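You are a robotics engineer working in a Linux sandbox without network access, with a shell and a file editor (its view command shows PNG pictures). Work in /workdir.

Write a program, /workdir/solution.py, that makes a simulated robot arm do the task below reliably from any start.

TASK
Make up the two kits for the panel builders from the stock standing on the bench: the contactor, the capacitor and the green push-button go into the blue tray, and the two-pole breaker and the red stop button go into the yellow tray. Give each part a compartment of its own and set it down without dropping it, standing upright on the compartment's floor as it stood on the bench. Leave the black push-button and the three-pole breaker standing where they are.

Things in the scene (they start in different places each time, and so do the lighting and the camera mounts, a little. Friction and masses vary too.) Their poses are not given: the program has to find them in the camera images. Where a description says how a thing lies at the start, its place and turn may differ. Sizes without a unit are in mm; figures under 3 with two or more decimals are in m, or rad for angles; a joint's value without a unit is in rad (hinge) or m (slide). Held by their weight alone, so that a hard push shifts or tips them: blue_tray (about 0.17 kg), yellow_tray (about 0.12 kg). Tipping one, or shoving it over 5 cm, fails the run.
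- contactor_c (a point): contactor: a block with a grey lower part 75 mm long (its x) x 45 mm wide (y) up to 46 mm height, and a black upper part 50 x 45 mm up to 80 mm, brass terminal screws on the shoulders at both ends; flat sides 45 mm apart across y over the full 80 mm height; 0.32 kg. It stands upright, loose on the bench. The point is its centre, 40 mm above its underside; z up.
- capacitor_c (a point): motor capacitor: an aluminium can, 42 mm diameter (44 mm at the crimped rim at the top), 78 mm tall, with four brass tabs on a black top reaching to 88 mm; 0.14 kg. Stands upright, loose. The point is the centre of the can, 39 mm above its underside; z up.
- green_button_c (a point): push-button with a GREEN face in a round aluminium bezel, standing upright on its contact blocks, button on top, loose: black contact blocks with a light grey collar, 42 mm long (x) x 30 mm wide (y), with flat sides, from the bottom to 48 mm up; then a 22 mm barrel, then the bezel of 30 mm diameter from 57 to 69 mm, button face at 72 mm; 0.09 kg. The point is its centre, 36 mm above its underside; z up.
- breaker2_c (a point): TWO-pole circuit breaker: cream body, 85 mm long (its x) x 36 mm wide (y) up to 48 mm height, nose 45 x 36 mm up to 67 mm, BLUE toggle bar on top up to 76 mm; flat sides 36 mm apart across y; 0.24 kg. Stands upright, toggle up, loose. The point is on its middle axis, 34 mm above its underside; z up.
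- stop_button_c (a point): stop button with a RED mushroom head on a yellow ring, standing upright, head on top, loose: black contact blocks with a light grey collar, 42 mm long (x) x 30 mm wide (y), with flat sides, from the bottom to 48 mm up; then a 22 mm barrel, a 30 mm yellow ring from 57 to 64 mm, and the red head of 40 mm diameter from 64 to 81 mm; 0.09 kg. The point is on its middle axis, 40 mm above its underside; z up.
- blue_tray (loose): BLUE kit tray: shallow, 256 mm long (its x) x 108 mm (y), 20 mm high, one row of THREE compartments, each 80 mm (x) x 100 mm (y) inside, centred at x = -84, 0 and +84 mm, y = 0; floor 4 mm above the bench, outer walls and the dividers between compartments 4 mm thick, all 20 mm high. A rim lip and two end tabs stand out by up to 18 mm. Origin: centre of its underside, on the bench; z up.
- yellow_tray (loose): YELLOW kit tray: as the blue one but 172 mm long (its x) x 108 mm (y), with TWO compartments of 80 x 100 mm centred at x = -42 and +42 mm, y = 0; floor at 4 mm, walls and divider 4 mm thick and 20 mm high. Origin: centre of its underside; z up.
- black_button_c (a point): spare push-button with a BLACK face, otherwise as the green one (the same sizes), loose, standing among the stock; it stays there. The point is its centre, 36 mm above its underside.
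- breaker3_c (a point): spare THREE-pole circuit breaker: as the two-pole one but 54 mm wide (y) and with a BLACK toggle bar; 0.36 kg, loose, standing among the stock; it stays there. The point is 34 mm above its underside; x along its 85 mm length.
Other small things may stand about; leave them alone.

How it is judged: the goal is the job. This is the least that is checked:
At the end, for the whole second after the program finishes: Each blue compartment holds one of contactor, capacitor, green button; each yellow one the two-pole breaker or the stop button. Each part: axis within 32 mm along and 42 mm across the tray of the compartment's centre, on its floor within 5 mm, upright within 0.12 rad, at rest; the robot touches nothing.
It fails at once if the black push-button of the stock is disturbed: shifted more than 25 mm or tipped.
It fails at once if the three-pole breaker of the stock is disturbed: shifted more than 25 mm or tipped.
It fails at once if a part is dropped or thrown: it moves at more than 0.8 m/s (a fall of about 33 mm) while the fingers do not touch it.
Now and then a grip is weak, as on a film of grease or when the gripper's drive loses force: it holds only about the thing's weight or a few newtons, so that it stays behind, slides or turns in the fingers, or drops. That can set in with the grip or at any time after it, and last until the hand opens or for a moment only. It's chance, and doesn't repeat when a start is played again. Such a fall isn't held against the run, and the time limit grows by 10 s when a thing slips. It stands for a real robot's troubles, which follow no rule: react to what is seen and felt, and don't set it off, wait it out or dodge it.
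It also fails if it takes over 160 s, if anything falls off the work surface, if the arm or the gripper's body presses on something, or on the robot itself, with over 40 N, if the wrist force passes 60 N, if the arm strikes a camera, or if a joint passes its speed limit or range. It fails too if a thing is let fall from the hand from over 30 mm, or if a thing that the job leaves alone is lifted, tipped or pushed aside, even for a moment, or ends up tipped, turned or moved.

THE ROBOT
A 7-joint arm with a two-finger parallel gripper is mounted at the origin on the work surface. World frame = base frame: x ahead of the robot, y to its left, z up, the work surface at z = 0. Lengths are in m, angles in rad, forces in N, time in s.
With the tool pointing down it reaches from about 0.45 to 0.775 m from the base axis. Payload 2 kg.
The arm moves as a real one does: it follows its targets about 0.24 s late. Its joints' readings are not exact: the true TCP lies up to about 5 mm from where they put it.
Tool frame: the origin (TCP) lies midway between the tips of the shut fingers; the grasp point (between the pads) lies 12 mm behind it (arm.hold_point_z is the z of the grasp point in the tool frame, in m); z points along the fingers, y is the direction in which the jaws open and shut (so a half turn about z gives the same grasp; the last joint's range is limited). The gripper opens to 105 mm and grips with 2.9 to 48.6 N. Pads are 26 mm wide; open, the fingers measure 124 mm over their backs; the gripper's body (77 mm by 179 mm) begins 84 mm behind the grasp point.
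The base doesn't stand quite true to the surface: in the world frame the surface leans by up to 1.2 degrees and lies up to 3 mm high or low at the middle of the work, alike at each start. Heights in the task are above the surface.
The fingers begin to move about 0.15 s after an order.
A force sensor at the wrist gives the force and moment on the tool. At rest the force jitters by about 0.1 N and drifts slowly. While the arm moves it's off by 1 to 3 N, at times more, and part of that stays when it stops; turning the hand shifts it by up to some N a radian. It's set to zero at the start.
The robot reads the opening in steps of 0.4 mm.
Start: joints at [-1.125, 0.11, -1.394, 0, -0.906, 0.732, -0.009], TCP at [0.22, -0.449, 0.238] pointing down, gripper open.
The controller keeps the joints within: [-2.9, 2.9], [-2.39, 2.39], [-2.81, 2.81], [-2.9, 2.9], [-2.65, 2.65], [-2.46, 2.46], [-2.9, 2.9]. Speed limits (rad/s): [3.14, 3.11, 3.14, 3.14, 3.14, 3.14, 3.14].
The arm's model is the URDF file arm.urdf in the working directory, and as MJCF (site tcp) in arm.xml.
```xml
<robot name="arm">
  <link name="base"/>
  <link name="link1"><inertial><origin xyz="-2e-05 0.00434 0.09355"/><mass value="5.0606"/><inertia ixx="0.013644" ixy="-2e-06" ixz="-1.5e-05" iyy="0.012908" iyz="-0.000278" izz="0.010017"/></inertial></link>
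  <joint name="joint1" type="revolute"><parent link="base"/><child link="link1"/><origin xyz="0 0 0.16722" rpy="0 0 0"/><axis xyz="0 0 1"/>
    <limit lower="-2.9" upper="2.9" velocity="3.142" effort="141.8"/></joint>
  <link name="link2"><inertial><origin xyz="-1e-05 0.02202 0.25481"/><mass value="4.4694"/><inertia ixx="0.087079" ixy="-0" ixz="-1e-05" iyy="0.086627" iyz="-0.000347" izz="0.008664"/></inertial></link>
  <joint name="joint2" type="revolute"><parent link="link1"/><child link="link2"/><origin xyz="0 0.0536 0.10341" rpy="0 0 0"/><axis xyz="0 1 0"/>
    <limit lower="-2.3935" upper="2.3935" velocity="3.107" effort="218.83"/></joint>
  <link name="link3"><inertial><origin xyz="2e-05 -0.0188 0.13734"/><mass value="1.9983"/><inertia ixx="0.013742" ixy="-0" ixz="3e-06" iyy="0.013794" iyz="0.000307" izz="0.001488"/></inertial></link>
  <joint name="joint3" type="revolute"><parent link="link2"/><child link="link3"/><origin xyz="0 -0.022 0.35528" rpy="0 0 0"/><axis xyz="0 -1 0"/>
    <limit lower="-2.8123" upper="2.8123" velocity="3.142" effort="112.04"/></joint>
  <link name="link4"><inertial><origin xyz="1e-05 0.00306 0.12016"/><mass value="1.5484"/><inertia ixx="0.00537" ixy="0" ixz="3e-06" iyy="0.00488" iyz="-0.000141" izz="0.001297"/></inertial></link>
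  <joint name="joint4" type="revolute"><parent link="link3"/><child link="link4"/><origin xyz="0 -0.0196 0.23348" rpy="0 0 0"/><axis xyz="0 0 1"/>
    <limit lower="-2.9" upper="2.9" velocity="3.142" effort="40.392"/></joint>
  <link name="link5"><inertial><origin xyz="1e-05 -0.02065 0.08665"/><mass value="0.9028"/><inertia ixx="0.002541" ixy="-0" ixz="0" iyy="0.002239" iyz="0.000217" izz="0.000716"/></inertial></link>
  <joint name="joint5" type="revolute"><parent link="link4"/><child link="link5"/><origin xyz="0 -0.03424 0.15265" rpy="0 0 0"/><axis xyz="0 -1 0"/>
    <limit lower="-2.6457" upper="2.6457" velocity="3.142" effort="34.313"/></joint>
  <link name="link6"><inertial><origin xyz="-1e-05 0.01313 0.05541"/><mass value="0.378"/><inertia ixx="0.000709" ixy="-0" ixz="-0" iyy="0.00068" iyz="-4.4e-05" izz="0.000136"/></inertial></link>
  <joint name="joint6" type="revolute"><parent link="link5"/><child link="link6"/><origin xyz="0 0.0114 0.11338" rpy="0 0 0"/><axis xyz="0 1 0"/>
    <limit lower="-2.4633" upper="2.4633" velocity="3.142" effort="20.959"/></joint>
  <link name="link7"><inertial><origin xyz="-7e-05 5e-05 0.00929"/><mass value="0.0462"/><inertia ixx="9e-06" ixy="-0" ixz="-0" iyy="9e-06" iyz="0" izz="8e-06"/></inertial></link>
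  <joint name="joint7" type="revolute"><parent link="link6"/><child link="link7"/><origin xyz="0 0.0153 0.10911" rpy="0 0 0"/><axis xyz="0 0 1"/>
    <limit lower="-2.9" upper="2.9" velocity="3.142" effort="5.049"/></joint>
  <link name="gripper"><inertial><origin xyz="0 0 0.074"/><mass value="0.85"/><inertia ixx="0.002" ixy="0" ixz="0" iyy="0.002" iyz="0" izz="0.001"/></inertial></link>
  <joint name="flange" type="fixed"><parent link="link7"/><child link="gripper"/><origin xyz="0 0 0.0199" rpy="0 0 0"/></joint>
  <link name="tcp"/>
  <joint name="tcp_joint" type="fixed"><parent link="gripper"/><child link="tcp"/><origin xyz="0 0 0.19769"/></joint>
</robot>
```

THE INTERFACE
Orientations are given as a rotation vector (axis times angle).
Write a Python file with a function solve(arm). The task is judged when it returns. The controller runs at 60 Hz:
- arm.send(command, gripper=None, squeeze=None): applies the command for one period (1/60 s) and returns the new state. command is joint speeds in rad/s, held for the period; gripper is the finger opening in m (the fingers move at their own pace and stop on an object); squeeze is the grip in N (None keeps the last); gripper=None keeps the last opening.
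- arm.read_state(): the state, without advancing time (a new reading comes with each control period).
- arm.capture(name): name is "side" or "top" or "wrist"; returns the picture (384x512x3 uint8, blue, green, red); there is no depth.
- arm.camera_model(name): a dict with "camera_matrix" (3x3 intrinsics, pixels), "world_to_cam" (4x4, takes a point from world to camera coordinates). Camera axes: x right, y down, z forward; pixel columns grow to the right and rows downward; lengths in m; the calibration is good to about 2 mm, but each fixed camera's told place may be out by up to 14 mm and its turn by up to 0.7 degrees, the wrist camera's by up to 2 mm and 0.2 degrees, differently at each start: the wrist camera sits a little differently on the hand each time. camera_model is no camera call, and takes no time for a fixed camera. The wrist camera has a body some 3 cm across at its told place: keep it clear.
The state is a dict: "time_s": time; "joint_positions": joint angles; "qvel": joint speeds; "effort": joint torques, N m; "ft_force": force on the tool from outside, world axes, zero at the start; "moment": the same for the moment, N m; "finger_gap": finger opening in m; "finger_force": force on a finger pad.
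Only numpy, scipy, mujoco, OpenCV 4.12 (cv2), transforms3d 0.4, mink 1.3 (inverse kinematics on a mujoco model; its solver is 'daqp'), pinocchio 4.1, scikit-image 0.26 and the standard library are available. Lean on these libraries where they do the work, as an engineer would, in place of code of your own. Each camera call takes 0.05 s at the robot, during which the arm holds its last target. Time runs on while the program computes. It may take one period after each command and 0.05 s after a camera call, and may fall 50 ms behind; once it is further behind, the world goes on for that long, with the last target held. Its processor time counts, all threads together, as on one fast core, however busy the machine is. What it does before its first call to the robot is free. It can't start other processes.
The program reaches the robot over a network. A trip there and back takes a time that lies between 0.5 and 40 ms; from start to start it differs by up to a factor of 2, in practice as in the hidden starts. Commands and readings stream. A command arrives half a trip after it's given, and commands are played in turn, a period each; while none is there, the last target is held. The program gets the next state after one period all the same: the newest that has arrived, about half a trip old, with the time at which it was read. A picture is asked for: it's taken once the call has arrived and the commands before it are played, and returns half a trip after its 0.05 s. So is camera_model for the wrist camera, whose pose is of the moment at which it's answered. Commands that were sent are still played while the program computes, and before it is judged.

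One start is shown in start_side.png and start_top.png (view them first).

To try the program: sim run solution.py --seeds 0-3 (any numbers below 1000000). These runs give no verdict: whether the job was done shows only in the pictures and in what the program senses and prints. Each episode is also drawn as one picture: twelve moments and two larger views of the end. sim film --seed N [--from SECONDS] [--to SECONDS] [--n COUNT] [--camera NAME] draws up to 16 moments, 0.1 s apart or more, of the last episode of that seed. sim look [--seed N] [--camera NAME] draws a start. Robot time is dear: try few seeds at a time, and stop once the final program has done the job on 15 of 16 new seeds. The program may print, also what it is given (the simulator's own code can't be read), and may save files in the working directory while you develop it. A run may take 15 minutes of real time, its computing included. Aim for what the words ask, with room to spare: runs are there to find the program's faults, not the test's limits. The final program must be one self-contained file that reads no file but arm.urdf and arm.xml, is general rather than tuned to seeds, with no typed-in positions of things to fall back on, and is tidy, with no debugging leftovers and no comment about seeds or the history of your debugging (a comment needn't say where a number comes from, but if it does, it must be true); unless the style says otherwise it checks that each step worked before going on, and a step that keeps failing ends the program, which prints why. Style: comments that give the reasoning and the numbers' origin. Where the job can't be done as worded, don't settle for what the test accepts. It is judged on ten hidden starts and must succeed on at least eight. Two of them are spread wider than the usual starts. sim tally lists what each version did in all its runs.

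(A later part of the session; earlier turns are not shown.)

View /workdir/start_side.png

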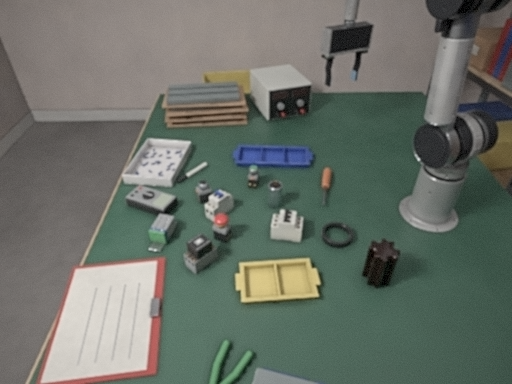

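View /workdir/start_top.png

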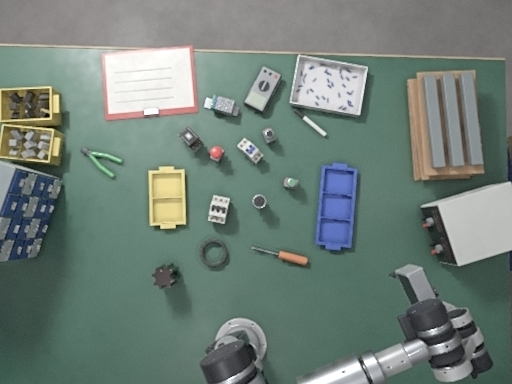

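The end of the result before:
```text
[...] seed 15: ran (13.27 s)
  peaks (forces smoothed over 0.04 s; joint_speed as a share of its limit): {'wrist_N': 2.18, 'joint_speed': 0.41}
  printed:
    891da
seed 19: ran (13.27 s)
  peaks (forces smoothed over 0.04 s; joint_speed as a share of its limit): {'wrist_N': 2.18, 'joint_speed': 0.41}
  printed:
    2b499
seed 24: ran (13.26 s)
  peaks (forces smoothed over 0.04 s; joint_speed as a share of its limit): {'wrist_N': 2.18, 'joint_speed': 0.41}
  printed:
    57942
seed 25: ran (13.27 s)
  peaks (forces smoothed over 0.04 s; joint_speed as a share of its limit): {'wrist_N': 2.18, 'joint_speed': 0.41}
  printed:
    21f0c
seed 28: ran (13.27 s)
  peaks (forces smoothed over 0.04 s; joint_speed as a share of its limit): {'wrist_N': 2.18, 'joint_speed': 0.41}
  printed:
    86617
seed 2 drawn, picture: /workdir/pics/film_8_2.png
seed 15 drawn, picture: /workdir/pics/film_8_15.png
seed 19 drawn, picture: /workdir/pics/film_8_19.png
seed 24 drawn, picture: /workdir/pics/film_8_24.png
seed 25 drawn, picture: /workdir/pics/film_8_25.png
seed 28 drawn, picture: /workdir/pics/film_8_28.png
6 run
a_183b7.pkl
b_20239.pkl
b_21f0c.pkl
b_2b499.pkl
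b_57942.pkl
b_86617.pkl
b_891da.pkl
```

```bash
cd /workdir/data; mv a_183b7.pkl s0.pkl; mv b_20239.pkl s2.pkl; mv b_891da.pkl s15.pkl; mv b_2b499.pkl s19.pkl; mv b_57942.pkl s24.pkl; mv b_21f0c.pkl s25.pkl; mv b_86617.pkl s28.pkl; cd ..; python -c "
import cv2,numpy as np,pickle,glob
R=[]
for s in (2,15,19,24,25,28):
    o=pickle.load(open(f'data/s{s}.pkl','rb'))
    R.append(np.hstack([o[i]['im'][:256] for i in (2,5,8)]))
    print(o[3]['camera_matrix'].ravel()[[0,2,5]],(np.linalg.inv(o[3]['tcp'])@np.linalg.inv(o[3]['world_to_cam']))[:3,2:].T.round(4))
cv2.imwrite('m.png',np.vstack(R))
"
```

View /workdir/m.png

```text
[320.09843812 259.16313759 186.66643177] [[ 0.2296 -0.001   0.9733]
 [-0.0664 -0.0243 -0.1761]]
[320.09843812 259.16313759 186.66643177] [[ 0.2296 -0.001   0.9733]
 [-0.0664 -0.0243 -0.1761]]
[320.09843812 259.16313759 186.66643177] [[ 0.2296 -0.001   0.9733]
 [-0.0664 -0.0243 -0.1761]]
[320.09843812 259.16313759 186.66643177] [[ 0.2296 -0.001   0.9733]
 [-0.0664 -0.0243 -0.1761]]
[320.09843812 259.16313759 186.66643177] [[ 0.2296 -0.001   0.9733]
 [-0.0664 -0.0243 -0.1761]]
[320.09843812 259.16313759 186.66643177] [[ 0.2296 -0.001   0.9733]
 [-0.0664 -0.0243 -0.1761]]
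```

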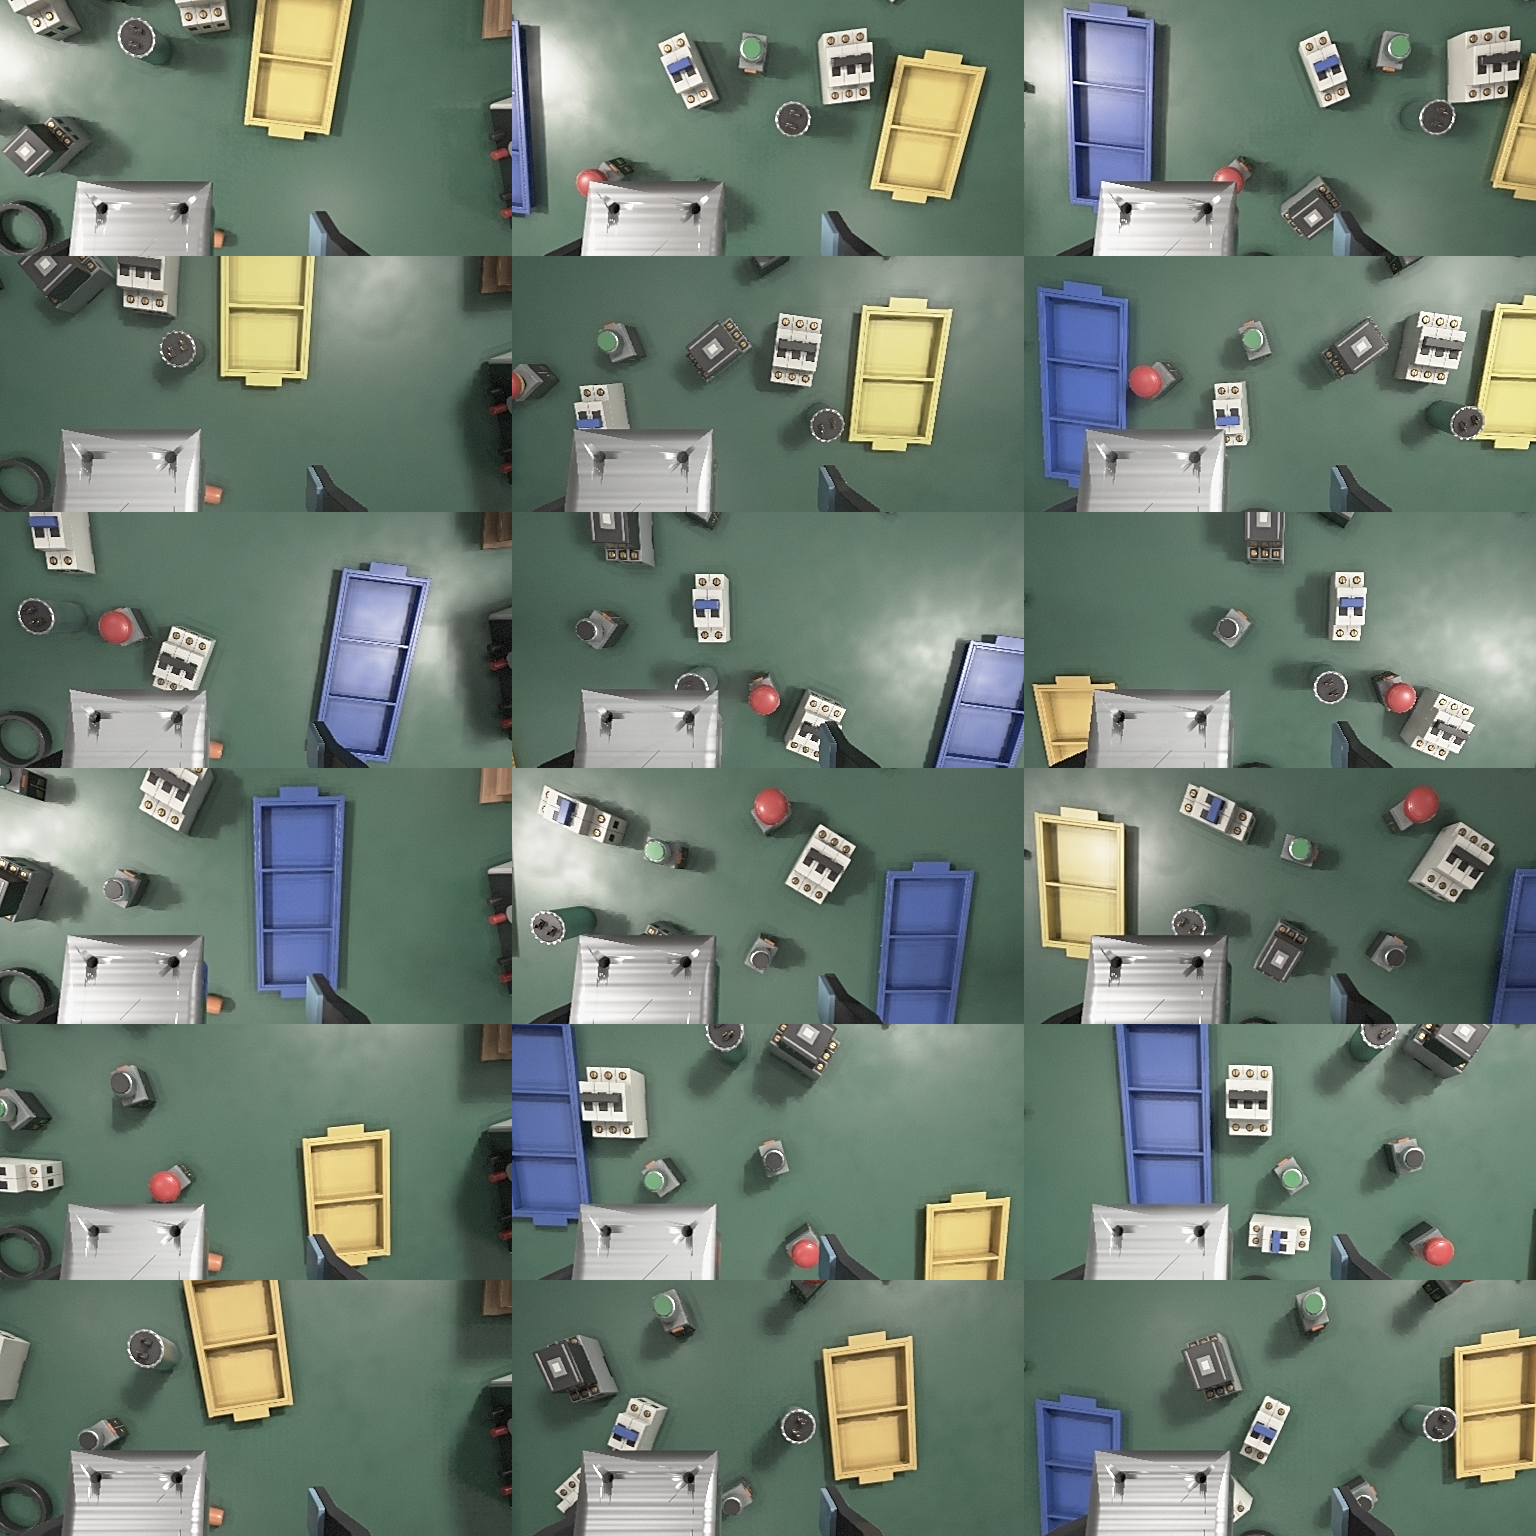

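```bash
cd /workdir; cat > t0.py <<'E'
import cv2,numpy as np,pickle
def ortho(v,cx,cy,z,w,h,res):
    X,Y=np.meshgrid(cx+(np.arange(w)-w/2)*res,cy-(np.arange(h)-h/2)*res)
    P=v['camera_matrix']@v['world_to_cam'][:3]
    p=np.stack([X,Y,X*0+z,X*0+1],-1)@P.T
    return cv2.remap(v['im'],(p[...,0]/p[...,2]).astype('f'),(p[...,1]/p[...,2]).astype('f'),cv2.INTER_CUBIC)
o=pickle.load(open('data/s0.pkl','rb'))
a=ortho(o[2],.51,-.29,.02,1000,600,.00025)
b=ortho(o[6],.56,.29,.02,1000,600,.00025)
w=cv2.resize(cv2.imread('w_0.06.png')[190:340,250:440],None,fx=4,fy=4,interpolation=cv2.INTER_CUBIC)
w=(255*(w/255)**.5).astype('uint8')[:,:530]
w2=cv2.resize(o[2]['im'][190:340,290:480],None,fx=4,fy=4,interpolation=cv2.INTER_CUBIC)
w2=(255*(w2/255)**.5).astype('uint8')[:,:530]
cv2.imwrite('m.png',np.vstack([np.hstack([a,w]),np.hstack([b,w2])]))
E
python t0.py
```

View /workdir/m.png

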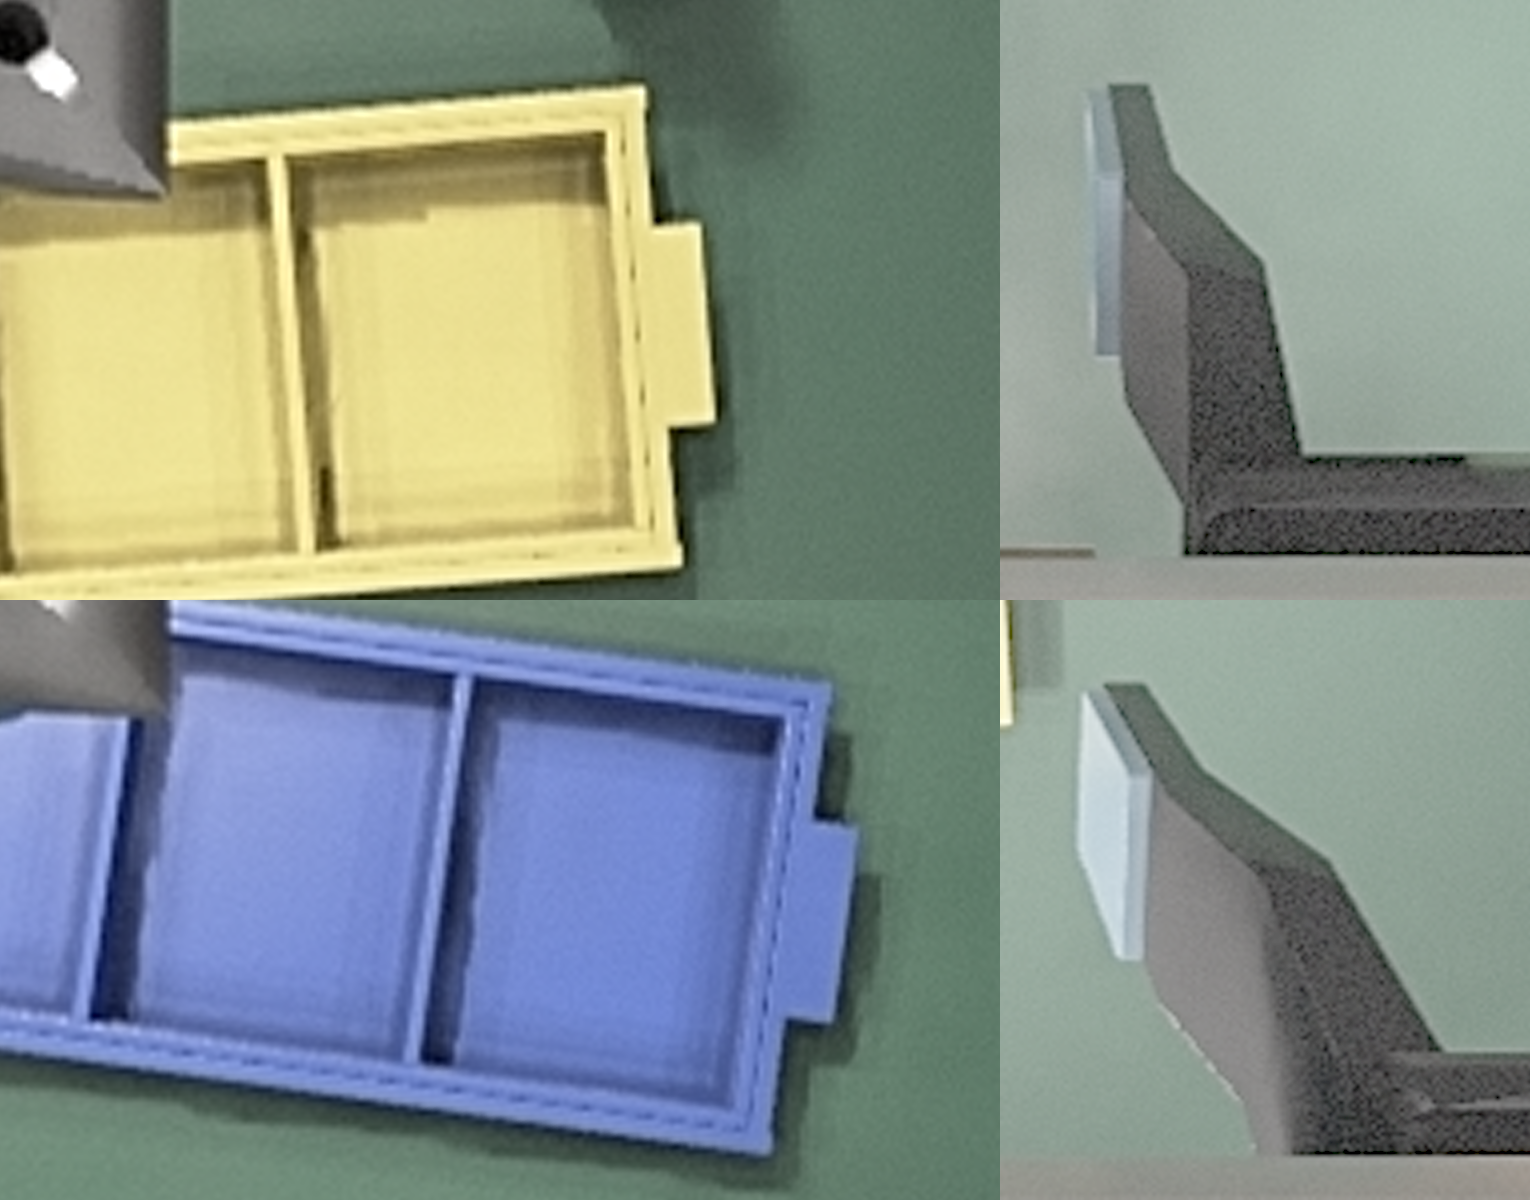

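```bash
cd /workdir; cat > vision.py <<'E'
import cv2
import numpy as np
from scipy.spatial.transform import Rotation

cv2.setNumThreads(1)
MM = 1e-3

# ------------------------------------------------------------------ geometry


def pose(position, yaw=0.0):
    T = np.eye(4)
    T[:3, :3] = Rotation.from_euler("z", yaw).as_matrix()
    T[:3, 3] = position
    return T


def apply(T, points):
    return points @ T[:3, :3].T + T[:3, 3]


def yaw_of(T):
    return np.arctan2(T[1, 0], T[0, 0])


def tilt_of(T):
    return np.arccos(np.clip(T[2, 2], -1, 1))


def wrap(angle, period=2 * np.pi):
    return (angle + period / 2) % period - period / 2


# -------------------------------------------------------------- solid models

BENCH, CREAM, GREY, BLACK, RED, GREEN, BLUE, YELLOW, ANY = range(9)


class Prism:
    """A convex outline (mm, counter-clockwise) drawn up from z0 to z1."""

    def __init__(self, outline, z0, z1, colour, top=None, edges=True):
        self.outline = np.array(outline) * MM
        self.z0, self.z1 = z0 * MM, z1 * MM
        self.colour, self.top = colour, colour if top is None else top
        self.edges, self.round = edges, len(outline) > 4
        self.sides = np.roll(self.outline, -1, 0) - self.outline
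        along = self.sides / np.linalg.norm(self.sides, axis=1, keepdims=True)
        out = np.c_[along[:, 1], -along[:, 0], np.zeros(len(along))]
        self.normals = np.vstack([out, [0, 0, -1], [0, 0, 1]])
        self.offsets = np.r_[(out[:, :2] * self.outline).sum(1), -self.z0, self.z1]
        self.corners = np.vstack([np.c_[self.outline, np.full(len(out), z)]
                                  for z in (self.z0, self.z1)])

    def depth(self, points):
        """How far the points lie inside (negative: outside)."""
        return (self.offsets - points @ self.normals.T).min(1)

    def hides(self, points, eye):
        """Slab test of the rays to the eye, with the solid shrunk so that it spares its own skin."""
        room = self.offsets - 0.3 * MM - points @ self.normals.T
        rate = (eye - points) @ self.normals.T + 1e-12
        t = room / rate
        enter = np.where(rate < 0, t, 0).max(1)
        return enter < np.where(rate > 0, t, 1).min(1)


def box(lx, ly, z0, z1, colour, x=0, y=0, **more):
    signs = np.array([[-1, -1], [1, -1], [1, 1], [-1, 1]])
    return Prism(signs * [lx / 2, ly / 2] + [x, y], z0, z1, colour, **more)


def can(diameter, z0, z1, colour, **more):
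    a = np.arange(20) * np.pi / 10
    return Prism(diameter / 2 * np.c_[np.cos(a), np.sin(a)], z0, z1, colour, **more)


def spread(length, step):
    n = max(1, round(length / step))
    return (np.arange(n) + 0.5) / n


class Model:
    """A thing as prisms, origin in the middle of its underside, with points on edges and faces."""

    def __init__(self, prisms, step=4 * MM):
        self.prisms = prisms
        self.corners = np.vstack([p.corners for p in prisms])
        self.height = self.corners[:, 2].max()
        self.centre = np.array([0, 0, self.height / 2])
        edges, faces = [], []
        for p in prisms:
            rows = self._edge_points(p, step) if p.edges else np.zeros((0, 12))
            skin = self._face_points(p, step)
            for other in prisms:
                if other is not p:
                    # Where two solids of one colour meet there is no edge to be seen.
                    margin = -0.1 * MM if other.colour == p.colour else 0.1 * MM
                    rows = rows[other.depth(rows[:, :3]) < margin]
                    skin = skin[other.depth(skin[:, :3] + 0.2 * MM * skin[:, 3:6]) < 0]
            edges.append(rows)
            faces.append(skin)
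        self.edge, self.tangent, self.left, self.right = np.hsplit(np.vstack(edges), 4)
        faces = np.vstack(faces)
        faces = faces[faces[:, 6] != ANY]
        self.face, self.normal, self.colour = faces[:, :3], faces[:, 3:6], faces[:, 6].astype(int)

    @staticmethod
    def _edge_points(p, step):
        """Rows of point, tangent and two normals. The normals are set only for the flank of a
        can, whose lines show only where they are its outline."""
        rows = []
        for i, (a, side) in enumerate(zip(p.outline, p.sides)):
            length = np.linalg.norm(side)
            for z in (p.z0, p.z1):
                rows += [[*(a + u * side), z, *side / length, 0, *np.zeros(6)]
                         for u in spread(length, step)]
            flank = np.r_[p.normals[:-2][i - 1], p.normals[i]] * p.round
            if p.z1 - p.z0 > step:
                rows += [[*a, p.z0 + u * (p.z1 - p.z0), 0, 0, 1, *flank]
                         for u in spread(p.z1 - p.z0, 2 * step)]
        return np.array(rows)

    @staticmethod
    def _face_points(p, step):
        """Rows of point, normal and colour."""
        rows = []
        for a, side, n in zip(p.outline, p.sides, p.normals):
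            rows += [[*(a + u * side), p.z0 + v * (p.z1 - p.z0), *n, p.colour]
                     for u in spread(np.linalg.norm(side), 2 * step)
                     for v in spread(p.z1 - p.z0, 2 * step)]
        low, size = p.outline.min(0), np.ptp(p.outline, axis=0)
        for u in spread(size[0], 1.2 * step):
            for v in spread(size[1], 1.2 * step):
                xy = low + size * [u, v]
                if (p.offsets[:-2] - p.normals[:-2, :2] @ xy).min() > MM:
                    rows += [[*xy, p.z1, 0, 0, 1, p.top], [*xy, p.z0, 0, 0, -1, p.colour]]
        return np.array(rows)

    def in_sight(self, points, eye):
        seen = np.ones(len(points), bool)
        for p in self.prisms:
            seen[seen] = ~p.hides(points[seen], eye)
        return seen

    def edges_from(self, eye):
        """Indices of the edge points that show from an eye given in the model's frame."""
        ray = eye - self.edge
        index = np.flatnonzero((ray * self.left).sum(1) * (ray * self.right).sum(1) <= 0)
        return index[self.in_sight(self.edge[index], eye)]

    def faces_from(self, eye):
        ray = eye - self.face
        facing = (ray * self.normal).sum(1) > 0.3 * np.linalg.norm(ray, axis=1)
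        index = np.flatnonzero(facing)
        return index[self.in_sight(self.face[index], eye)]


# Sizes are those of the task's description. What it leaves open (collar, faces, the contactor's
# label, the trays' lip and tabs) was measured in rectified wrist pictures.
def button_body():
    return [box(42, 30, 0, 33, BLACK), box(42, 30, 33, 48, GREY),
            can(22, 48, 57, ANY, edges=False)]


def push_button(face):
    return Model(button_body() + [can(30, 57, 69, ANY), can(24, 69, 72, face)], 3 * MM)


def breaker(width, toggle):
    return Model([box(85, width, 0, 48, CREAM), box(45, width, 48, 67, CREAM),
                  box(26, width - 6, 67, 68, ANY, edges=False),
                  box(12, width - 4, 68, 76, toggle, edges=False)])


def tray(cells, colour):
    length = 84 * cells + 4
    walls = [box(length + 12, 10, 19, 20, colour, y=y) for y in (-55, 55)]
    for s in (-1, 1):
        walls += [box(10, 100, 19, 20, colour, x=s * (length / 2 + 1)),
                  box(12, 50, 19, 20, colour, x=s * (length / 2 + 12))]
    walls += [box(4, 100, 19, 20, colour, x=84 * (i - cells / 2)) for i in range(1, cells)]
    return Model(walls + [box(length, 108, 0, 4, colour, edges=False)], 8 * MM)


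MODELS = {
    "contactor": Model([box(75, 45, 0, 46, GREY), box(50, 45, 46, 80, BLACK),
                        box(16, 14, 80, 80.5, CREAM)]),
    "capacitor": Model([can(42, 0, 75, ANY), can(44, 75, 78, GREY),
                        can(38, 78, 79, BLACK), box(14, 18, 79, 88, ANY, edges=False)]),
    "green button": push_button(GREEN),
    "black button": push_button(BLACK),
    "stop button": Model(button_body() + [can(30, 57, 64, YELLOW, edges=False),
                                          can(40, 64, 73, RED),
                                          can(28, 73, 81, RED, edges=False)], 3 * MM),
    "two-pole breaker": breaker(36, BLUE),
    "three-pole breaker": breaker(54, BLACK),
    "blue tray": tray(3, BLUE),
    "yellow tray": tray(2, YELLOW),
}

# ------------------------------------------------------------------ pictures


def ramp(x, low, high):
    return np.clip((x - low) / (high - low), 0, 1)


def sample(image, pixels):
    """Bilinear values at pixels of shape (rows, columns, 2); zero outside the picture."""
    return cv2.remap(image, pixels.astype(np.float32), None, cv2.INTER_LINEAR)


class View:
    """A picture with its camera, reduced to colour likelihoods and edge directions."""

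    def __init__(self, image, camera, mask):
        self.image = image
        self.P = camera["camera_matrix"] @ camera["world_to_cam"][:3]
        self.eye = np.linalg.inv(camera["world_to_cam"])[:3, 3]
        self.focal = camera["camera_matrix"][0, 0]
        self.mask = mask.astype(np.float32)
        b, g, r = cv2.split(cv2.GaussianBlur(image.astype(np.float32), (0, 0), 0.7))
        light = (b + g + r) / 3
        # Colours as shares of the brightness, so that shadow changes them little.
        norm = light + 20
        green = (g - (r + b) / 2) / norm
        red = (r - np.maximum(g, b)) / norm
        blue = (b - np.maximum(g, r)) / norm
        yellow = (np.minimum(r, g) - b) / norm
        # The bench fills most of any picture: its brightness is the yardstick for light and dark.
        level = light / np.median(light[mask])
        benchy = ramp((g - r) / norm, 0.06, 0.16) * ramp(blue, 0.05, 0)
        plain = (1 - benchy) * ramp(np.maximum(np.maximum(red, blue), yellow), 0.3, 0.15)
        dark = ramp(level, 0.55, 0.35)
        self.colours = np.dstack([
            benchy * (1 - dark),
            plain * ramp(level, 1.0, 1.5),
            plain * ramp(level, 2.2, 1.7),
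            np.maximum(plain * ramp(level, 1.4, 1.0), dark),
            ramp(red, 0.2, 0.45),
            ramp(green, 0.22, 0.34) * ramp(level, 0.8, 1.1),
            ramp(blue, 0.06, 0.25),
            ramp(yellow, 0.1, 0.25) * ramp(red, 0.3, 0.2)]).astype(np.float32)
        # Structure tensor over brightness and hue. Hue counts more, as shadows have edges in
        # brightness only. Dividing by the local contrast makes faint and strong edges count alike.
        planes = cv2.merge([np.log(norm), 2 * (g - r) / norm, 1.5 * (g - b) / norm])
        gx, gy = (cv2.Sobel(planes, cv2.CV_32F, *d, scale=1 / 8) for d in ((1, 0), (0, 1)))
        xx, yy, xy = (cv2.transform(a, np.ones((1, 3))) for a in (gx * gx, gy * gy, gx * gy))
        contrast = cv2.dilate(xx + yy, np.ones((3, 3))) + 0.04 ** 2
        self.edges = cv2.merge([(xx - yy) / contrast * self.mask, 2 * xy / contrast * self.mask])

    def project(self, points):
        p = points @ self.P[:, :3].T + self.P[:, 3]
        return p[..., :2] / np.maximum(p[..., 2:], 1e-3)

    def shows(self, points):
        return sample(self.mask, self.project(points)[None])[0] > 0.99

    def across_edges(self, points, tangents, offsets):
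        """Pixels and normals of projected edge points, and how well the picture has an edge of
        that direction (-1 to 1) at each offset along the normal."""
        pixel = self.project(points)
        along = self.project(points + MM * tangents) - pixel
        angle = np.arctan2(along[:, 0], -along[:, 1])
        normal = np.c_[np.cos(angle), np.sin(angle)]
        e = sample(self.edges, pixel[:, None] + offsets[None, :, None] * normal[:, None])
        return pixel, normal, (e[..., 0] * np.cos(2 * angle)[:, None]
                               + e[..., 1] * np.sin(2 * angle)[:, None])


def wrist_mask(image):
    """The part of a wrist picture that the hand never covers. The camera's bracket is so near
    that it moves by some 15 pixels with the mount, which the borders allow for."""
    mask = np.zeros(image.shape[:2], bool)
    mask[2:160, 2:-2] = True
    mask[160:200, 240:-2] = True
    mask[200:285, 415:-2] = True
    return mask


# ------------------------------------------------------------- model fitting

ON_BENCH = [0, 1, 5]      # the freedoms of a fit: x, y, z and the turns about them
ANY_HEIGHT = [0, 1, 2, 5]
FREE = [0, 1, 2, 3, 4, 5]


def visible_edges(model, T, views):
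    """For each view that shows enough of the model: the view and the edge points it shows."""
    inverse, found = np.linalg.inv(T), []
    for view in views:
        if view.shows(apply(T, model.corners)).any():
            index = model.edges_from(apply(inverse, view.eye))
            index = index[view.shows(apply(T, model.edge[index]))]
            if len(index) > 15:
                found.append((view, index))
    return found


def fit(model, T, views, freedoms, reaches=(5, 4, 3, 2, 2)):
    """Pull the model's edges onto the pictures' edges, sought within `reaches` pixels."""
    T = T.copy()
    for turn, reach in enumerate(reaches):
        if turn % 3 == 0:
            seen = visible_edges(model, T, views)
            if not seen:
                break
        offsets = np.arange(-reach, reach + 0.1, 0.5)
        centre = apply(T, model.centre)
        rows, gaps, weights = [], [], []
        for view, index in seen:
            points = apply(T, model.edge[index])
            pixel, normal, match = view.across_edges(points, model.tangent[index] @ T[:3, :3].T,
                                                     offsets)
            match = np.maximum(match, 0) ** 2 * np.exp(-(offsets / reach) ** 2)
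            best = offsets[match.argmax(1)]
            peak = match * (abs(offsets - best[:, None]) <= 1)
            gaps.append(peak @ offsets / (peak.sum(1) + 1e-9))
            weights.append(match.max(1))
            depth = points @ view.P[2, :3] + view.P[2, 3]
            slope = (normal @ view.P[:2, :3]
                     - (normal * pixel).sum(1)[:, None] * view.P[2, :3]) / depth[:, None]
            rows.append(np.c_[slope, np.cross(points - centre, slope)])
        J, gap, weight = np.vstack(rows)[:, freedoms], np.concatenate(gaps), np.concatenate(weights)
        # Damping keeps what the pictures leave open (a can's yaw) where it was.
        damping = np.diag(np.array([2e5, 2e5, 2e5, 100, 100, 100])[freedoms])
        step = np.zeros(len(freedoms))
        for _ in range(4):
            w = weight / (1 + ((gap - J @ step) / (0.4 * reach)) ** 2)
            step = np.linalg.solve(J.T @ (J * w[:, None]) + damping, J.T @ (w * gap))
        move = np.zeros(6)
        move[freedoms] = step
        R = Rotation.from_rotvec(move[3:]).as_matrix()
        T[:3, :3] = R @ T[:3, :3]
        T[:3, 3] = centre + R @ (T[:3, 3] - centre) + move[:3]
    return T


def agreement(model, T, views):
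    """How well the pictures show the model's edges and its colours at T, each from 0 to 1."""
    inverse = np.linalg.inv(T)
    edge, hits, counts = [], np.zeros(ANY), np.zeros(ANY)
    for view, index in visible_edges(model, T, views):
        match = view.across_edges(apply(T, model.edge[index]), model.tangent[index] @ T[:3, :3].T,
                                  np.array([-1., 0., 1.]))[2]
        edge.append(match.max(1))
        index = model.faces_from(apply(inverse, view.eye))
        if len(index):
            points = apply(T, model.face[index])
            shown = view.shows(points)
            u, v = np.rint(view.project(points[shown])).astype(int).T
            colour = model.colour[index[shown]]
            hits += np.bincount(colour, view.colours[v, u, colour], ANY)
            counts += np.bincount(colour, minlength=ANY)
    if not counts.any():
        return 0.0, 0.0
    # By the root of its area, so that a small telling patch (a toggle, a face) has its say.
    share = np.sqrt(counts)
    return np.concatenate(edge).mean(), share @ (hits / np.maximum(counts, 1)) / share.sum()


class Chart:
    """The views' colours and edges laid onto level planes above a rectangle of the bench.
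    Only at a thing's true height do the views agree, so a match there tests its shape too."""

    def __init__(self, views, low, high, cell, bench):
        self.views, self.low, self.cell, self.bench = views, np.array(low), cell, bench
        x, y = np.meshgrid(np.arange(low[0], high[0], cell), np.arange(low[1], high[1], cell),
                           indexing="ij")
        self.ground = np.dstack([x, y, bench(x, y)]).astype(np.float32)
        self.layers = {}

    def layer(self, height):
        if height not in self.layers:
            total, count = 0, 0.3  # the 0.3 discounts what only one view shows
            for view in self.views:
                pixels = cv2.perspectiveTransform(self.ground + np.float32([0, 0, height]), view.P)
                shown = sample(view.mask, pixels)[..., None]
                total = total + sample(view.colours, pixels) * shown
                count = count + shown
            self.layers[height] = np.ascontiguousarray(np.moveaxis(total / count, 2, 0))
        return self.layers[height]

    def candidates(self, model, rest, yaws, number):
        """The poses at which the model, resting as `rest`, best matches the colours from above."""
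        index = model.faces_from(apply(np.linalg.inv(rest), np.array([0, 0, 10.])))
        points, colours = apply(rest, model.face[index]), model.colour[index]
        share = 1 / np.sqrt(np.bincount(colours)[colours])
        share /= share.sum()
        # Around the thing there has to be bench, or any large patch of its colour would do.
        outline = cv2.convexHull(apply(rest, model.corners)[:, :2].astype(np.float32))[:, 0]
        rim = np.vstack([a + np.outer(spread(np.linalg.norm(b - a), 8 * MM), b - a)
                         for a, b in zip(outline, np.roll(outline, -1, 0))])
        rim *= 1 + 7 * MM / np.linalg.norm(rim, axis=1, keepdims=True)
        points = np.vstack([points, np.c_[rim, np.full(len(rim), np.median(points[:, 2]))]])
        colours = np.r_[colours, np.full(len(rim), BENCH)]
        share = np.r_[share, np.full(len(rim), 0.5 / len(rim))]
        heights = np.round(points[:, 2] / 0.008) * 0.008
        half = int(np.linalg.norm(points[:, :2], axis=1).max() / self.cell) + 2
        nx, ny = self.ground.shape[:2]
        padded = {key: np.pad(self.layer(key[0])[key[1]], half)
                  for key in set(zip(heights, colours))}
        scores = np.zeros((len(yaws), nx, ny), np.float32)
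        for score, yaw in zip(scores, yaws):
            cells = np.rint(apply(pose(0, yaw), points)[:, :2] / self.cell).astype(int) + half
            for (i, j), height, colour, w in zip(cells, heights, colours, share):
                cv2.scaleAdd(padded[height, colour][i:i + nx, j:j + ny], w, score, score)
        best, found = scores.max(0), []
        for _ in range(number):
            i, j = np.unravel_index(best.argmax(), best.shape)
            found.append(pose(self.ground[i, j], yaws[scores[:, i, j].argmax()]) @ rest)
            cv2.circle(best, (int(j), int(i)), int(0.03 / self.cell), 0, -1)
        return found
E
cat > t1.py <<'E'
from vision import *
import pickle,time,sys
np.set_printoptions(precision=4,suppress=True)
def draw(im,view,model,T,s=1,col=(0,0,255)):
    idx=model.edges_from(apply(np.linalg.inv(T),view.eye))
    for p in view.project(apply(T,model.edge[idx])): cv2.circle(im,tuple(np.int32((p+.5)*s)),1,col,-1)
if __name__=='__main__':
  res={}
  for s in (0,2,15,19,24,25,28):
    o=pickle.load(open(f'data/s{s}.pkl','rb')); t=time.process_time()
    V=[View(v['im'],v,wrist_mask(v['im'])) for v in o[2:]]
    print('seed',s,time.process_time()-t)
    ch=Chart(V,(.3,-.32),(.8,.32),.003,lambda x,y:0*x)
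    top=View(o[0]['im'],o[0],np.ones((384,512),bool))
    ct=Chart([top],(.25,-.55),(.85,.55),.005,lambda x,y:0*x)
    for n,m in MODELS.items():
        t=time.process_time(); out=[]
        if 'tray' in n:
            T=ct.candidates(m,np.eye(4),np.arange(0,np.pi,np.pi/36),1)[0]
            T2=fit(m,T,V,ON_BENCH,(16,12,8,6,4,3)); T2=fit(m,T2,V,ANY_HEIGHT); print(n,T[:3,3],T2[:3,3],yaw_of(T),yaw_of(T2),np.array(agreement(m,T2,V)),time.process_time()-t); res[s,n]=T2;continue
        C=ch.candidates(m,np.eye(4),np.arange(0,np.pi,np.pi/12),4); t1=time.process_time()
        for T in C:
            T=fit(m,T,V,ANY_HEIGHT); out.append((agreement(m,T,V),T))
        print(f'{n:20s} {t1-t:.2f} {time.process_time()-t1:.2f}',' | '.join(f'{a[0]:.2f} {a[1]:.2f} {(T[:3,3]*1e3).round().astype(int)} {yaw_of(T):.2f}' for a,T in out))
        res[s,n]=max(out,key=lambda a:sum(a[0]))[1]
  pickle.dump(res,open('res.pkl','wb'))
E
OMP_NUM_THREADS=1 python t1.py
```

```text
seed 0 1.1052001009999999
contactor            0.08 0.11 0.14 0.54 [ 666 -126   -3] 1.04 | 0.15 0.46 [ 547 -133    3] 1.62 | 0.21 0.55 [ 636 -121   -1] 2.70 | 0.11 0.38 [456  38   2] 1.29
capacitor            0.01 0.08 0.50 0.76 [456  18   0] 2.14 | 0.25 0.60 [ 545 -111   -2] 2.46 | 0.12 0.72 [453  91  -4] 0.27 | 0.14 0.73 [ 660 -133   -3] 0.22
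green button         0.05 0.13 0.52 0.70 [ 544 -178    5] 1.52 | 0.52 0.55 [ 541 -102    6] 2.34 | 0.27 0.24 [456  19   6] 1.54 | 0.25 0.46 [635 128  -2] 0.76
black button         0.02 0.10 0.52 0.89 [ 541 -103    7] 2.36 | 0.27 0.60 [449  14   1] 0.12 | 0.14 0.78 [439  88  -1] 2.30 | 0.25 0.67 [635 128  -2] 0.76
stop button          0.02 0.17 0.58 0.90 [564  19   5] 0.36 | 0.34 0.09 [456  17   6] 1.62 | 0.34 0.35 [ 543 -100    0] 2.37 | 0.37 0.40 [ 543 -175   -1] 1.50
two-pole breaker     0.05 0.10 0.60 0.53 [617 149   2] 2.32 | 0.50 0.55 [ 653 -115    5] 2.86 | 0.22 0.35 [ 626 -118   -5] 1.30 | 0.25 0.46 [ 647 -139    3] 2.69
three-pole breaker   0.03 0.10 0.62 0.77 [ 651 -124    5] 2.86 | 0.33 0.34 [611 143   3] 2.32 | 0.18 0.46 [655 -96   4] -0.09 | 0.07 0.27 [456  14  -1] 0.76
blue tray [0.53 0.3  0.  ] [0.5109 0.3027 0.0015] 2.96705972839036 3.0017613973319803 [0.5479 0.9192] 0.2359151530000001
yellow tray [ 0.47 -0.31  0.  ] [ 0.4584 -0.3042  0.0027] 0.17453292519943292 0.07530193335518098 [0.73   0.9907] 0.16808793
seed 2 1.574934312
contactor            0.07 0.10 0.54 0.94 [420  18   5] 2.25 | 0.21 0.51 [ 629 -192   -2] 1.88 | 0.15 0.24 [ 556 -117    3] 1.24 | 0.23 0.57 [ 597 -201   -5] 1.89
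capacitor            0.01 0.10 0.59 0.91 [ 548 -130    4] 0.49 | 0.19 0.70 [436  -4   0] 0.80 | 0.29 0.75 [411  28   0] 1.01 | 0.11 0.57 [443  32   7] 2.57
green button         0.04 0.14 0.58 0.75 [630 -81   6] -0.14 | 0.24 0.19 [ 552 -136    6] -0.00 | 0.24 0.51 [435  -3   2] 0.74 | 0.22 0.58 [407  39  -6] 0.65
black button         0.02 0.11 0.25 0.49 [ 551 -131   -1] 1.60 | 0.24 0.89 [435  -3   2] 0.74 | 0.21 0.85 [404  38   4] 0.69 | 0.22 0.67 [767  40   1] 1.59
stop button          0.02 0.11 0.59 0.91 [466 127   3] 2.28 | 0.47 0.47 [631 -81   8] -0.14 | 0.32 0.05 [ 549 -130    6] 1.57 | 0.01 0.30 [749 195  -1] 2.45
two-pole breaker     0.05 0.10 0.62 0.70 [607   4   4] 0.39 | 0.50 0.62 [ 611 -190    3] 0.11 | 0.20 0.35 [ 638 -190    2] 1.63 | 0.47 0.60 [ 614 -208    4] 0.12
three-pole breaker   0.03 0.12 0.64 0.85 [ 612 -199    5] 0.12 | 0.28 0.49 [606   6   1] 0.46 | 0.09 0.26 [ 553 -133    5] 0.74 | 0.21 0.41 [ 610 -167    3] 0.03
blue tray [0.565 0.3   0.   ] [ 0.5463  0.3001 -0.002 ] 3.0543261909900767 3.03072100411224 [0.7125 0.8891] 0.26777108199999944
yellow tray [ 0.555 -0.325  0.   ] [ 0.5319 -0.3185  0.0045] 2.792526803190927 3.0044719839565044 [0.7131 0.9977] 0.22285786900000026
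seed 15 0.44220184000000007
contactor            0.07 0.13 0.48 0.89 [579 -34   6] 2.22 | 0.10 0.61 [582 -68  -1] 1.05 | 0.10 0.69 [ 565 -122   -3] 2.25 | 0.16 0.58 [ 597 -137   -5] 1.07
capacitor            0.01 0.10 0.49 0.88 [ 487 -173    4] 2.53 | 0.20 0.80 [566 -17   2] 1.27 | 0.18 0.74 [599 -58   2] 2.30 | 0.24 0.63 [ 695 -105    0] 1.89
green button         0.04 0.15 0.50 0.66 [589  93   4] 0.31 | 0.52 0.63 [ 701 -103    7] 2.07 | 0.21 0.52 [565 -17   4] 0.68 | 0.20 0.54 [592 -54   3] 0.78
black button         0.02 0.15 0.21 0.86 [565 -17   4] 0.68 | 0.51 0.92 [ 700 -102    7] 2.08 | 0.23 0.67 [ 486 -182    3] -0.10 | 0.12 0.77 [598 -50   0] 0.04
stop button          0.02 0.11 0.60 0.86 [537 227   4] 2.25 | 0.01 0.31 [757 201   2] 2.56 | 0.01 0.24 [745 239  -3] 2.54 | 0.46 0.51 [588  94   7] 0.32
two-pole breaker     0.05 0.09 0.66 0.78 [492 128   4] 0.05 | 0.42 0.52 [ 577 -143    3] 3.00 | 0.15 0.27 [518 106  -1] 1.64 | 0.09 0.32 [ 614 -134   -2] 1.08
three-pole breaker   0.03 0.09 0.59 0.69 [ 578 -135    5] -0.13 | 0.38 0.53 [492 118   3] 0.05 | 0.22 0.48 [ 582 -109   -1] -0.10 | -0.01 0.59 [ 764 -284    0] 0.07
blue tray [0.52 0.34 0.  ] [0.5181 0.3387 0.0003] 2.96705972839036 3.0183232543504506 [0.7717 0.9912] 0.2303624329999998
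yellow tray [ 0.545 -0.27   0.   ] [ 0.544  -0.2703 -0.001 ] 3.0543261909900767 3.099535619752115 [0.5433 0.8903] 0.2004943130000001
seed 19 0.21445739500000016
contactor            0.10 0.10 0.54 0.94 [672  79   7] -0.02 | 0.10 0.35 [551 109  -3] 2.13 | 0.17 0.36 [471 -15   2] 1.31 | 0.18 0.48 [671  51   1] -0.03
capacitor            0.01 0.10 0.59 0.80 [475  -3   4] 0.65 | 0.19 0.78 [648  80   2] 2.30 | 0.29 0.80 [683  80   2] 2.42 | 0.30 0.70 [543 120  -9] 2.81
green button         0.05 0.13 0.52 0.57 [548 126   4] 2.43 | 0.53 0.69 [703 -13   6] 1.09 | 0.27 0.57 [648  78   6] 1.65 | 0.19 0.57 [696  80   3] 1.46
black button         0.02 0.16 0.52 0.94 [548 126   4] 2.43 | 0.27 0.92 [648  78   6] 1.65 | 0.18 0.90 [696  80   1] 1.48 | 0.29 0.60 [472  -6   3] 1.59
stop button          0.02 0.10 0.37 0.87 [462 -93   4] 2.42 | 0.01 0.28 [757 199   3] 2.56 | 0.44 0.44 [549 125   5] 2.45 | -0.01 0.27 [750 249   0] 2.54
two-pole breaker     0.06 0.12 0.61 0.68 [576 -26   4] -0.01 | 0.40 0.56 [ 409 -176   -1] 2.75 | 0.15 0.32 [603 -52   5] 1.63 | 0.15 0.35 [545 -51   4] 1.43
three-pole breaker   0.03 0.14 0.57 0.66 [ 414 -164    5] 2.75 | 0.38 0.49 [576 -35   3] -0.01 | 0.09 0.33 [475  -6  -3] -0.05 | 0.09 0.25 [548 127  -8] 2.66
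blue tray [ 0.415 -0.41   0.   ] [ 0.3986 -0.4125 -0.0059] 2.96705972839036 3.0102722646921953 [0.5486 0.7248] 0.3043771639999999
yellow tray [0.39 0.37 0.  ] [ 0.3755  0.3595 -0.0006] 0.0 0.01573197314080362 [0.7681 0.998 ] 0.16429706100000097
seed 24 0.7154875230000002
contactor            0.08 0.11 0.49 0.90 [456  61   6] 2.62 | 0.19 0.54 [ 593 -174   -2] 1.07 | 0.17 0.35 [471 -73   1] 0.93 | 0.27 0.50 [ 559 -154    2] 1.07
capacitor            0.01 0.08 0.26 0.76 [444  67   2] 1.71 | 0.20 0.73 [475  50   0] 1.59 | 0.50 0.54 [498 175   2] 0.66 | 0.29 0.65 [459 -81  -4] 0.65
green button         0.04 0.13 0.51 0.70 [592  36   1] 1.33 | 0.51 0.58 [456 -89   6] 2.59 | 0.23 0.57 [477  50   3] 1.17 | 0.17 0.57 [447  80   1] 2.66
black button         0.02 0.11 0.51 0.89 [456 -89   5] 2.58 | 0.22 0.92 [474  52   3] 1.10 | 0.18 0.82 [436  71   4] 1.04 | 0.22 0.71 [771  44   0] 1.56
stop button          0.02 0.09 0.61 0.87 [ 640 -104    5] 2.17 | 0.41 0.48 [457 -90   7] 2.60 | -0.00 0.37 [754 199   1] 2.41 | -0.00 0.39 [756 234   0] 2.33
two-pole breaker     0.05 0.11 0.59 0.63 [637 141   2] 1.14 | 0.39 0.55 [ 582 -156    1] 2.64 | 0.42 0.56 [ 571 -175    3] 2.61 | 0.17 0.34 [ 554 -153   -4] 1.06
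three-pole breaker   0.03 0.10 0.61 0.83 [ 576 -167    4] 2.61 | 0.09 0.56 [495 183   3] 0.10 | 0.31 0.46 [634 142   2] 1.14 | 0.10 0.30 [458 -83  -6] 2.63
blue tray [ 0.43  -0.305  0.   ] [ 0.4362 -0.3221  0.0024] 0.0 0.00410926348577272 [0.7307 0.9689] 0.29013492099999993
yellow tray [0.535 0.35  0.   ] [ 0.5437  0.3391 -0.0008] 3.0543261909900767 3.030494127327857 [0.727  0.8648] 0.1721436900000004
seed 25 0.23705069000000023
contactor            0.07 0.10 0.49 0.93 [ 670 -146    2] 1.03 | 0.11 0.40 [671 -71  -3] 1.38 | 0.22 0.57 [582 100  -5] 1.32 | 0.09 0.36 [536 -89  -2] 1.15
capacitor            0.01 0.09 0.59 0.91 [674 -52   5] 2.12 | 0.32 0.85 [ 666 -153    1] 0.33 | 0.19 0.73 [ 682 -121    3] 1.90 | 0.30 0.61 [ 522 -100   -4] 0.84
green button         0.04 0.14 0.37 0.62 [500  46   1] 0.19 | 0.50 0.63 [ 527 -106    7] 0.28 | 0.23 0.58 [ 685 -134    2] 1.05 | 0.21 0.54 [ 658 -167   -1] 2.54
black button         0.02 0.13 0.50 0.91 [ 528 -106    5] 0.27 | 0.26 0.55 [675 -53  -3] 0.04 | 0.24 0.89 [ 681 -124    5] 2.64 | 0.21 0.84 [ 658 -166   -1] 2.52
stop button          0.02 0.09 0.59 0.92 [ 403 -149    6] 2.19 | 0.01 0.27 [755 200   3] 2.56 | 0.43 0.49 [502  46   7] 0.56 | 0.03 0.24 [746 238  -5] 2.51
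two-pole breaker     0.05 0.10 0.67 0.77 [417  63   4] 1.50 | 0.22 0.34 [623  82   4] 1.55 | 0.47 0.59 [597 108   3] -0.03 | 0.24 0.39 [597  76  -3] -0.02
three-pole breaker   0.03 0.10 0.65 0.81 [597  99   4] -0.03 | 0.30 0.47 [426  62   4] 1.49 | 0.19 0.39 [597  70  -2] -0.00 | 0.12 0.30 [678 -53   3] 2.22
blue tray [0.57  0.205 0.   ] [0.5729 0.217  0.0011] 0.0 -0.03249251099727892 [0.7736 0.9846] 0.269438190999999
yellow tray [ 0.365 -0.4    0.   ] [ 0.3741 -0.3949  0.0033] 0.08726646259971647 0.09105098337815724 [0.7436 0.9815] 0.16634411400000104
seed 28 0.7600217879999995
contactor            0.07 0.09 0.52 0.97 [585 148   4] 0.29 | 0.10 0.34 [413 -32  -5] 1.32 | 0.17 0.45 [421 159  -5] 2.12 | 0.11 0.27 [ 501 -132    0] 2.62
capacitor            0.01 0.10 0.59 0.83 [ 515 -137    1] 1.12 | 0.23 0.82 [563 140  -1] 1.38 | 0.27 0.83 [594 151   4] 2.73 | 0.28 0.60 [411 -43  -4] 1.32
green button         0.04 0.13 0.53 0.69 [655  20   3] 0.30 | 0.54 0.62 [407 -51   4] 2.12 | 0.24 0.50 [608 154   0] 1.83 | 0.27 0.25 [ 516 -144    7] -0.09
black button         0.02 0.13 0.53 0.89 [407 -51   4] 2.12 | 0.25 0.52 [ 516 -138   -1] -0.10 | 0.24 0.86 [608 154   0] 1.83 | 0.29 0.91 [564 140   4] 1.87
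stop button          0.02 0.10 0.61 0.93 [ 697 -153    6] 2.36 | 0.43 0.51 [408 -51   5] 2.11 | 0.00 0.29 [757 201   1] 2.44 | 0.43 0.47 [655  21   7] 0.32
two-pole breaker     0.05 0.06 0.61 0.71 [502  82   3] 2.70 | 0.36 0.56 [400 159   0] 0.71 | 0.19 0.49 [418 138  -1] 0.72 | 0.15 0.32 [427 167  -2] 2.08
three-pole breaker   0.03 0.08 0.59 0.86 [405 152   1] 0.71 | 0.25 0.44 [500  79   4] 2.68 | 0.11 0.34 [430 126   0] 0.79 | 0.10 0.24 [ 516 -133    2] 0.32
blue tray [0.405 0.375 0.   ] [ 0.403   0.3628 -0.0032] 3.0543261909900767 3.0142259151825512 [0.7865 0.9773] 0.204497559
yellow tray [ 0.53  -0.225  0.   ] [ 0.5281 -0.2317 -0.0011] 0.08726646259971647 0.13814032460754067 [0.505  0.8725] 0.2557163080000002
```

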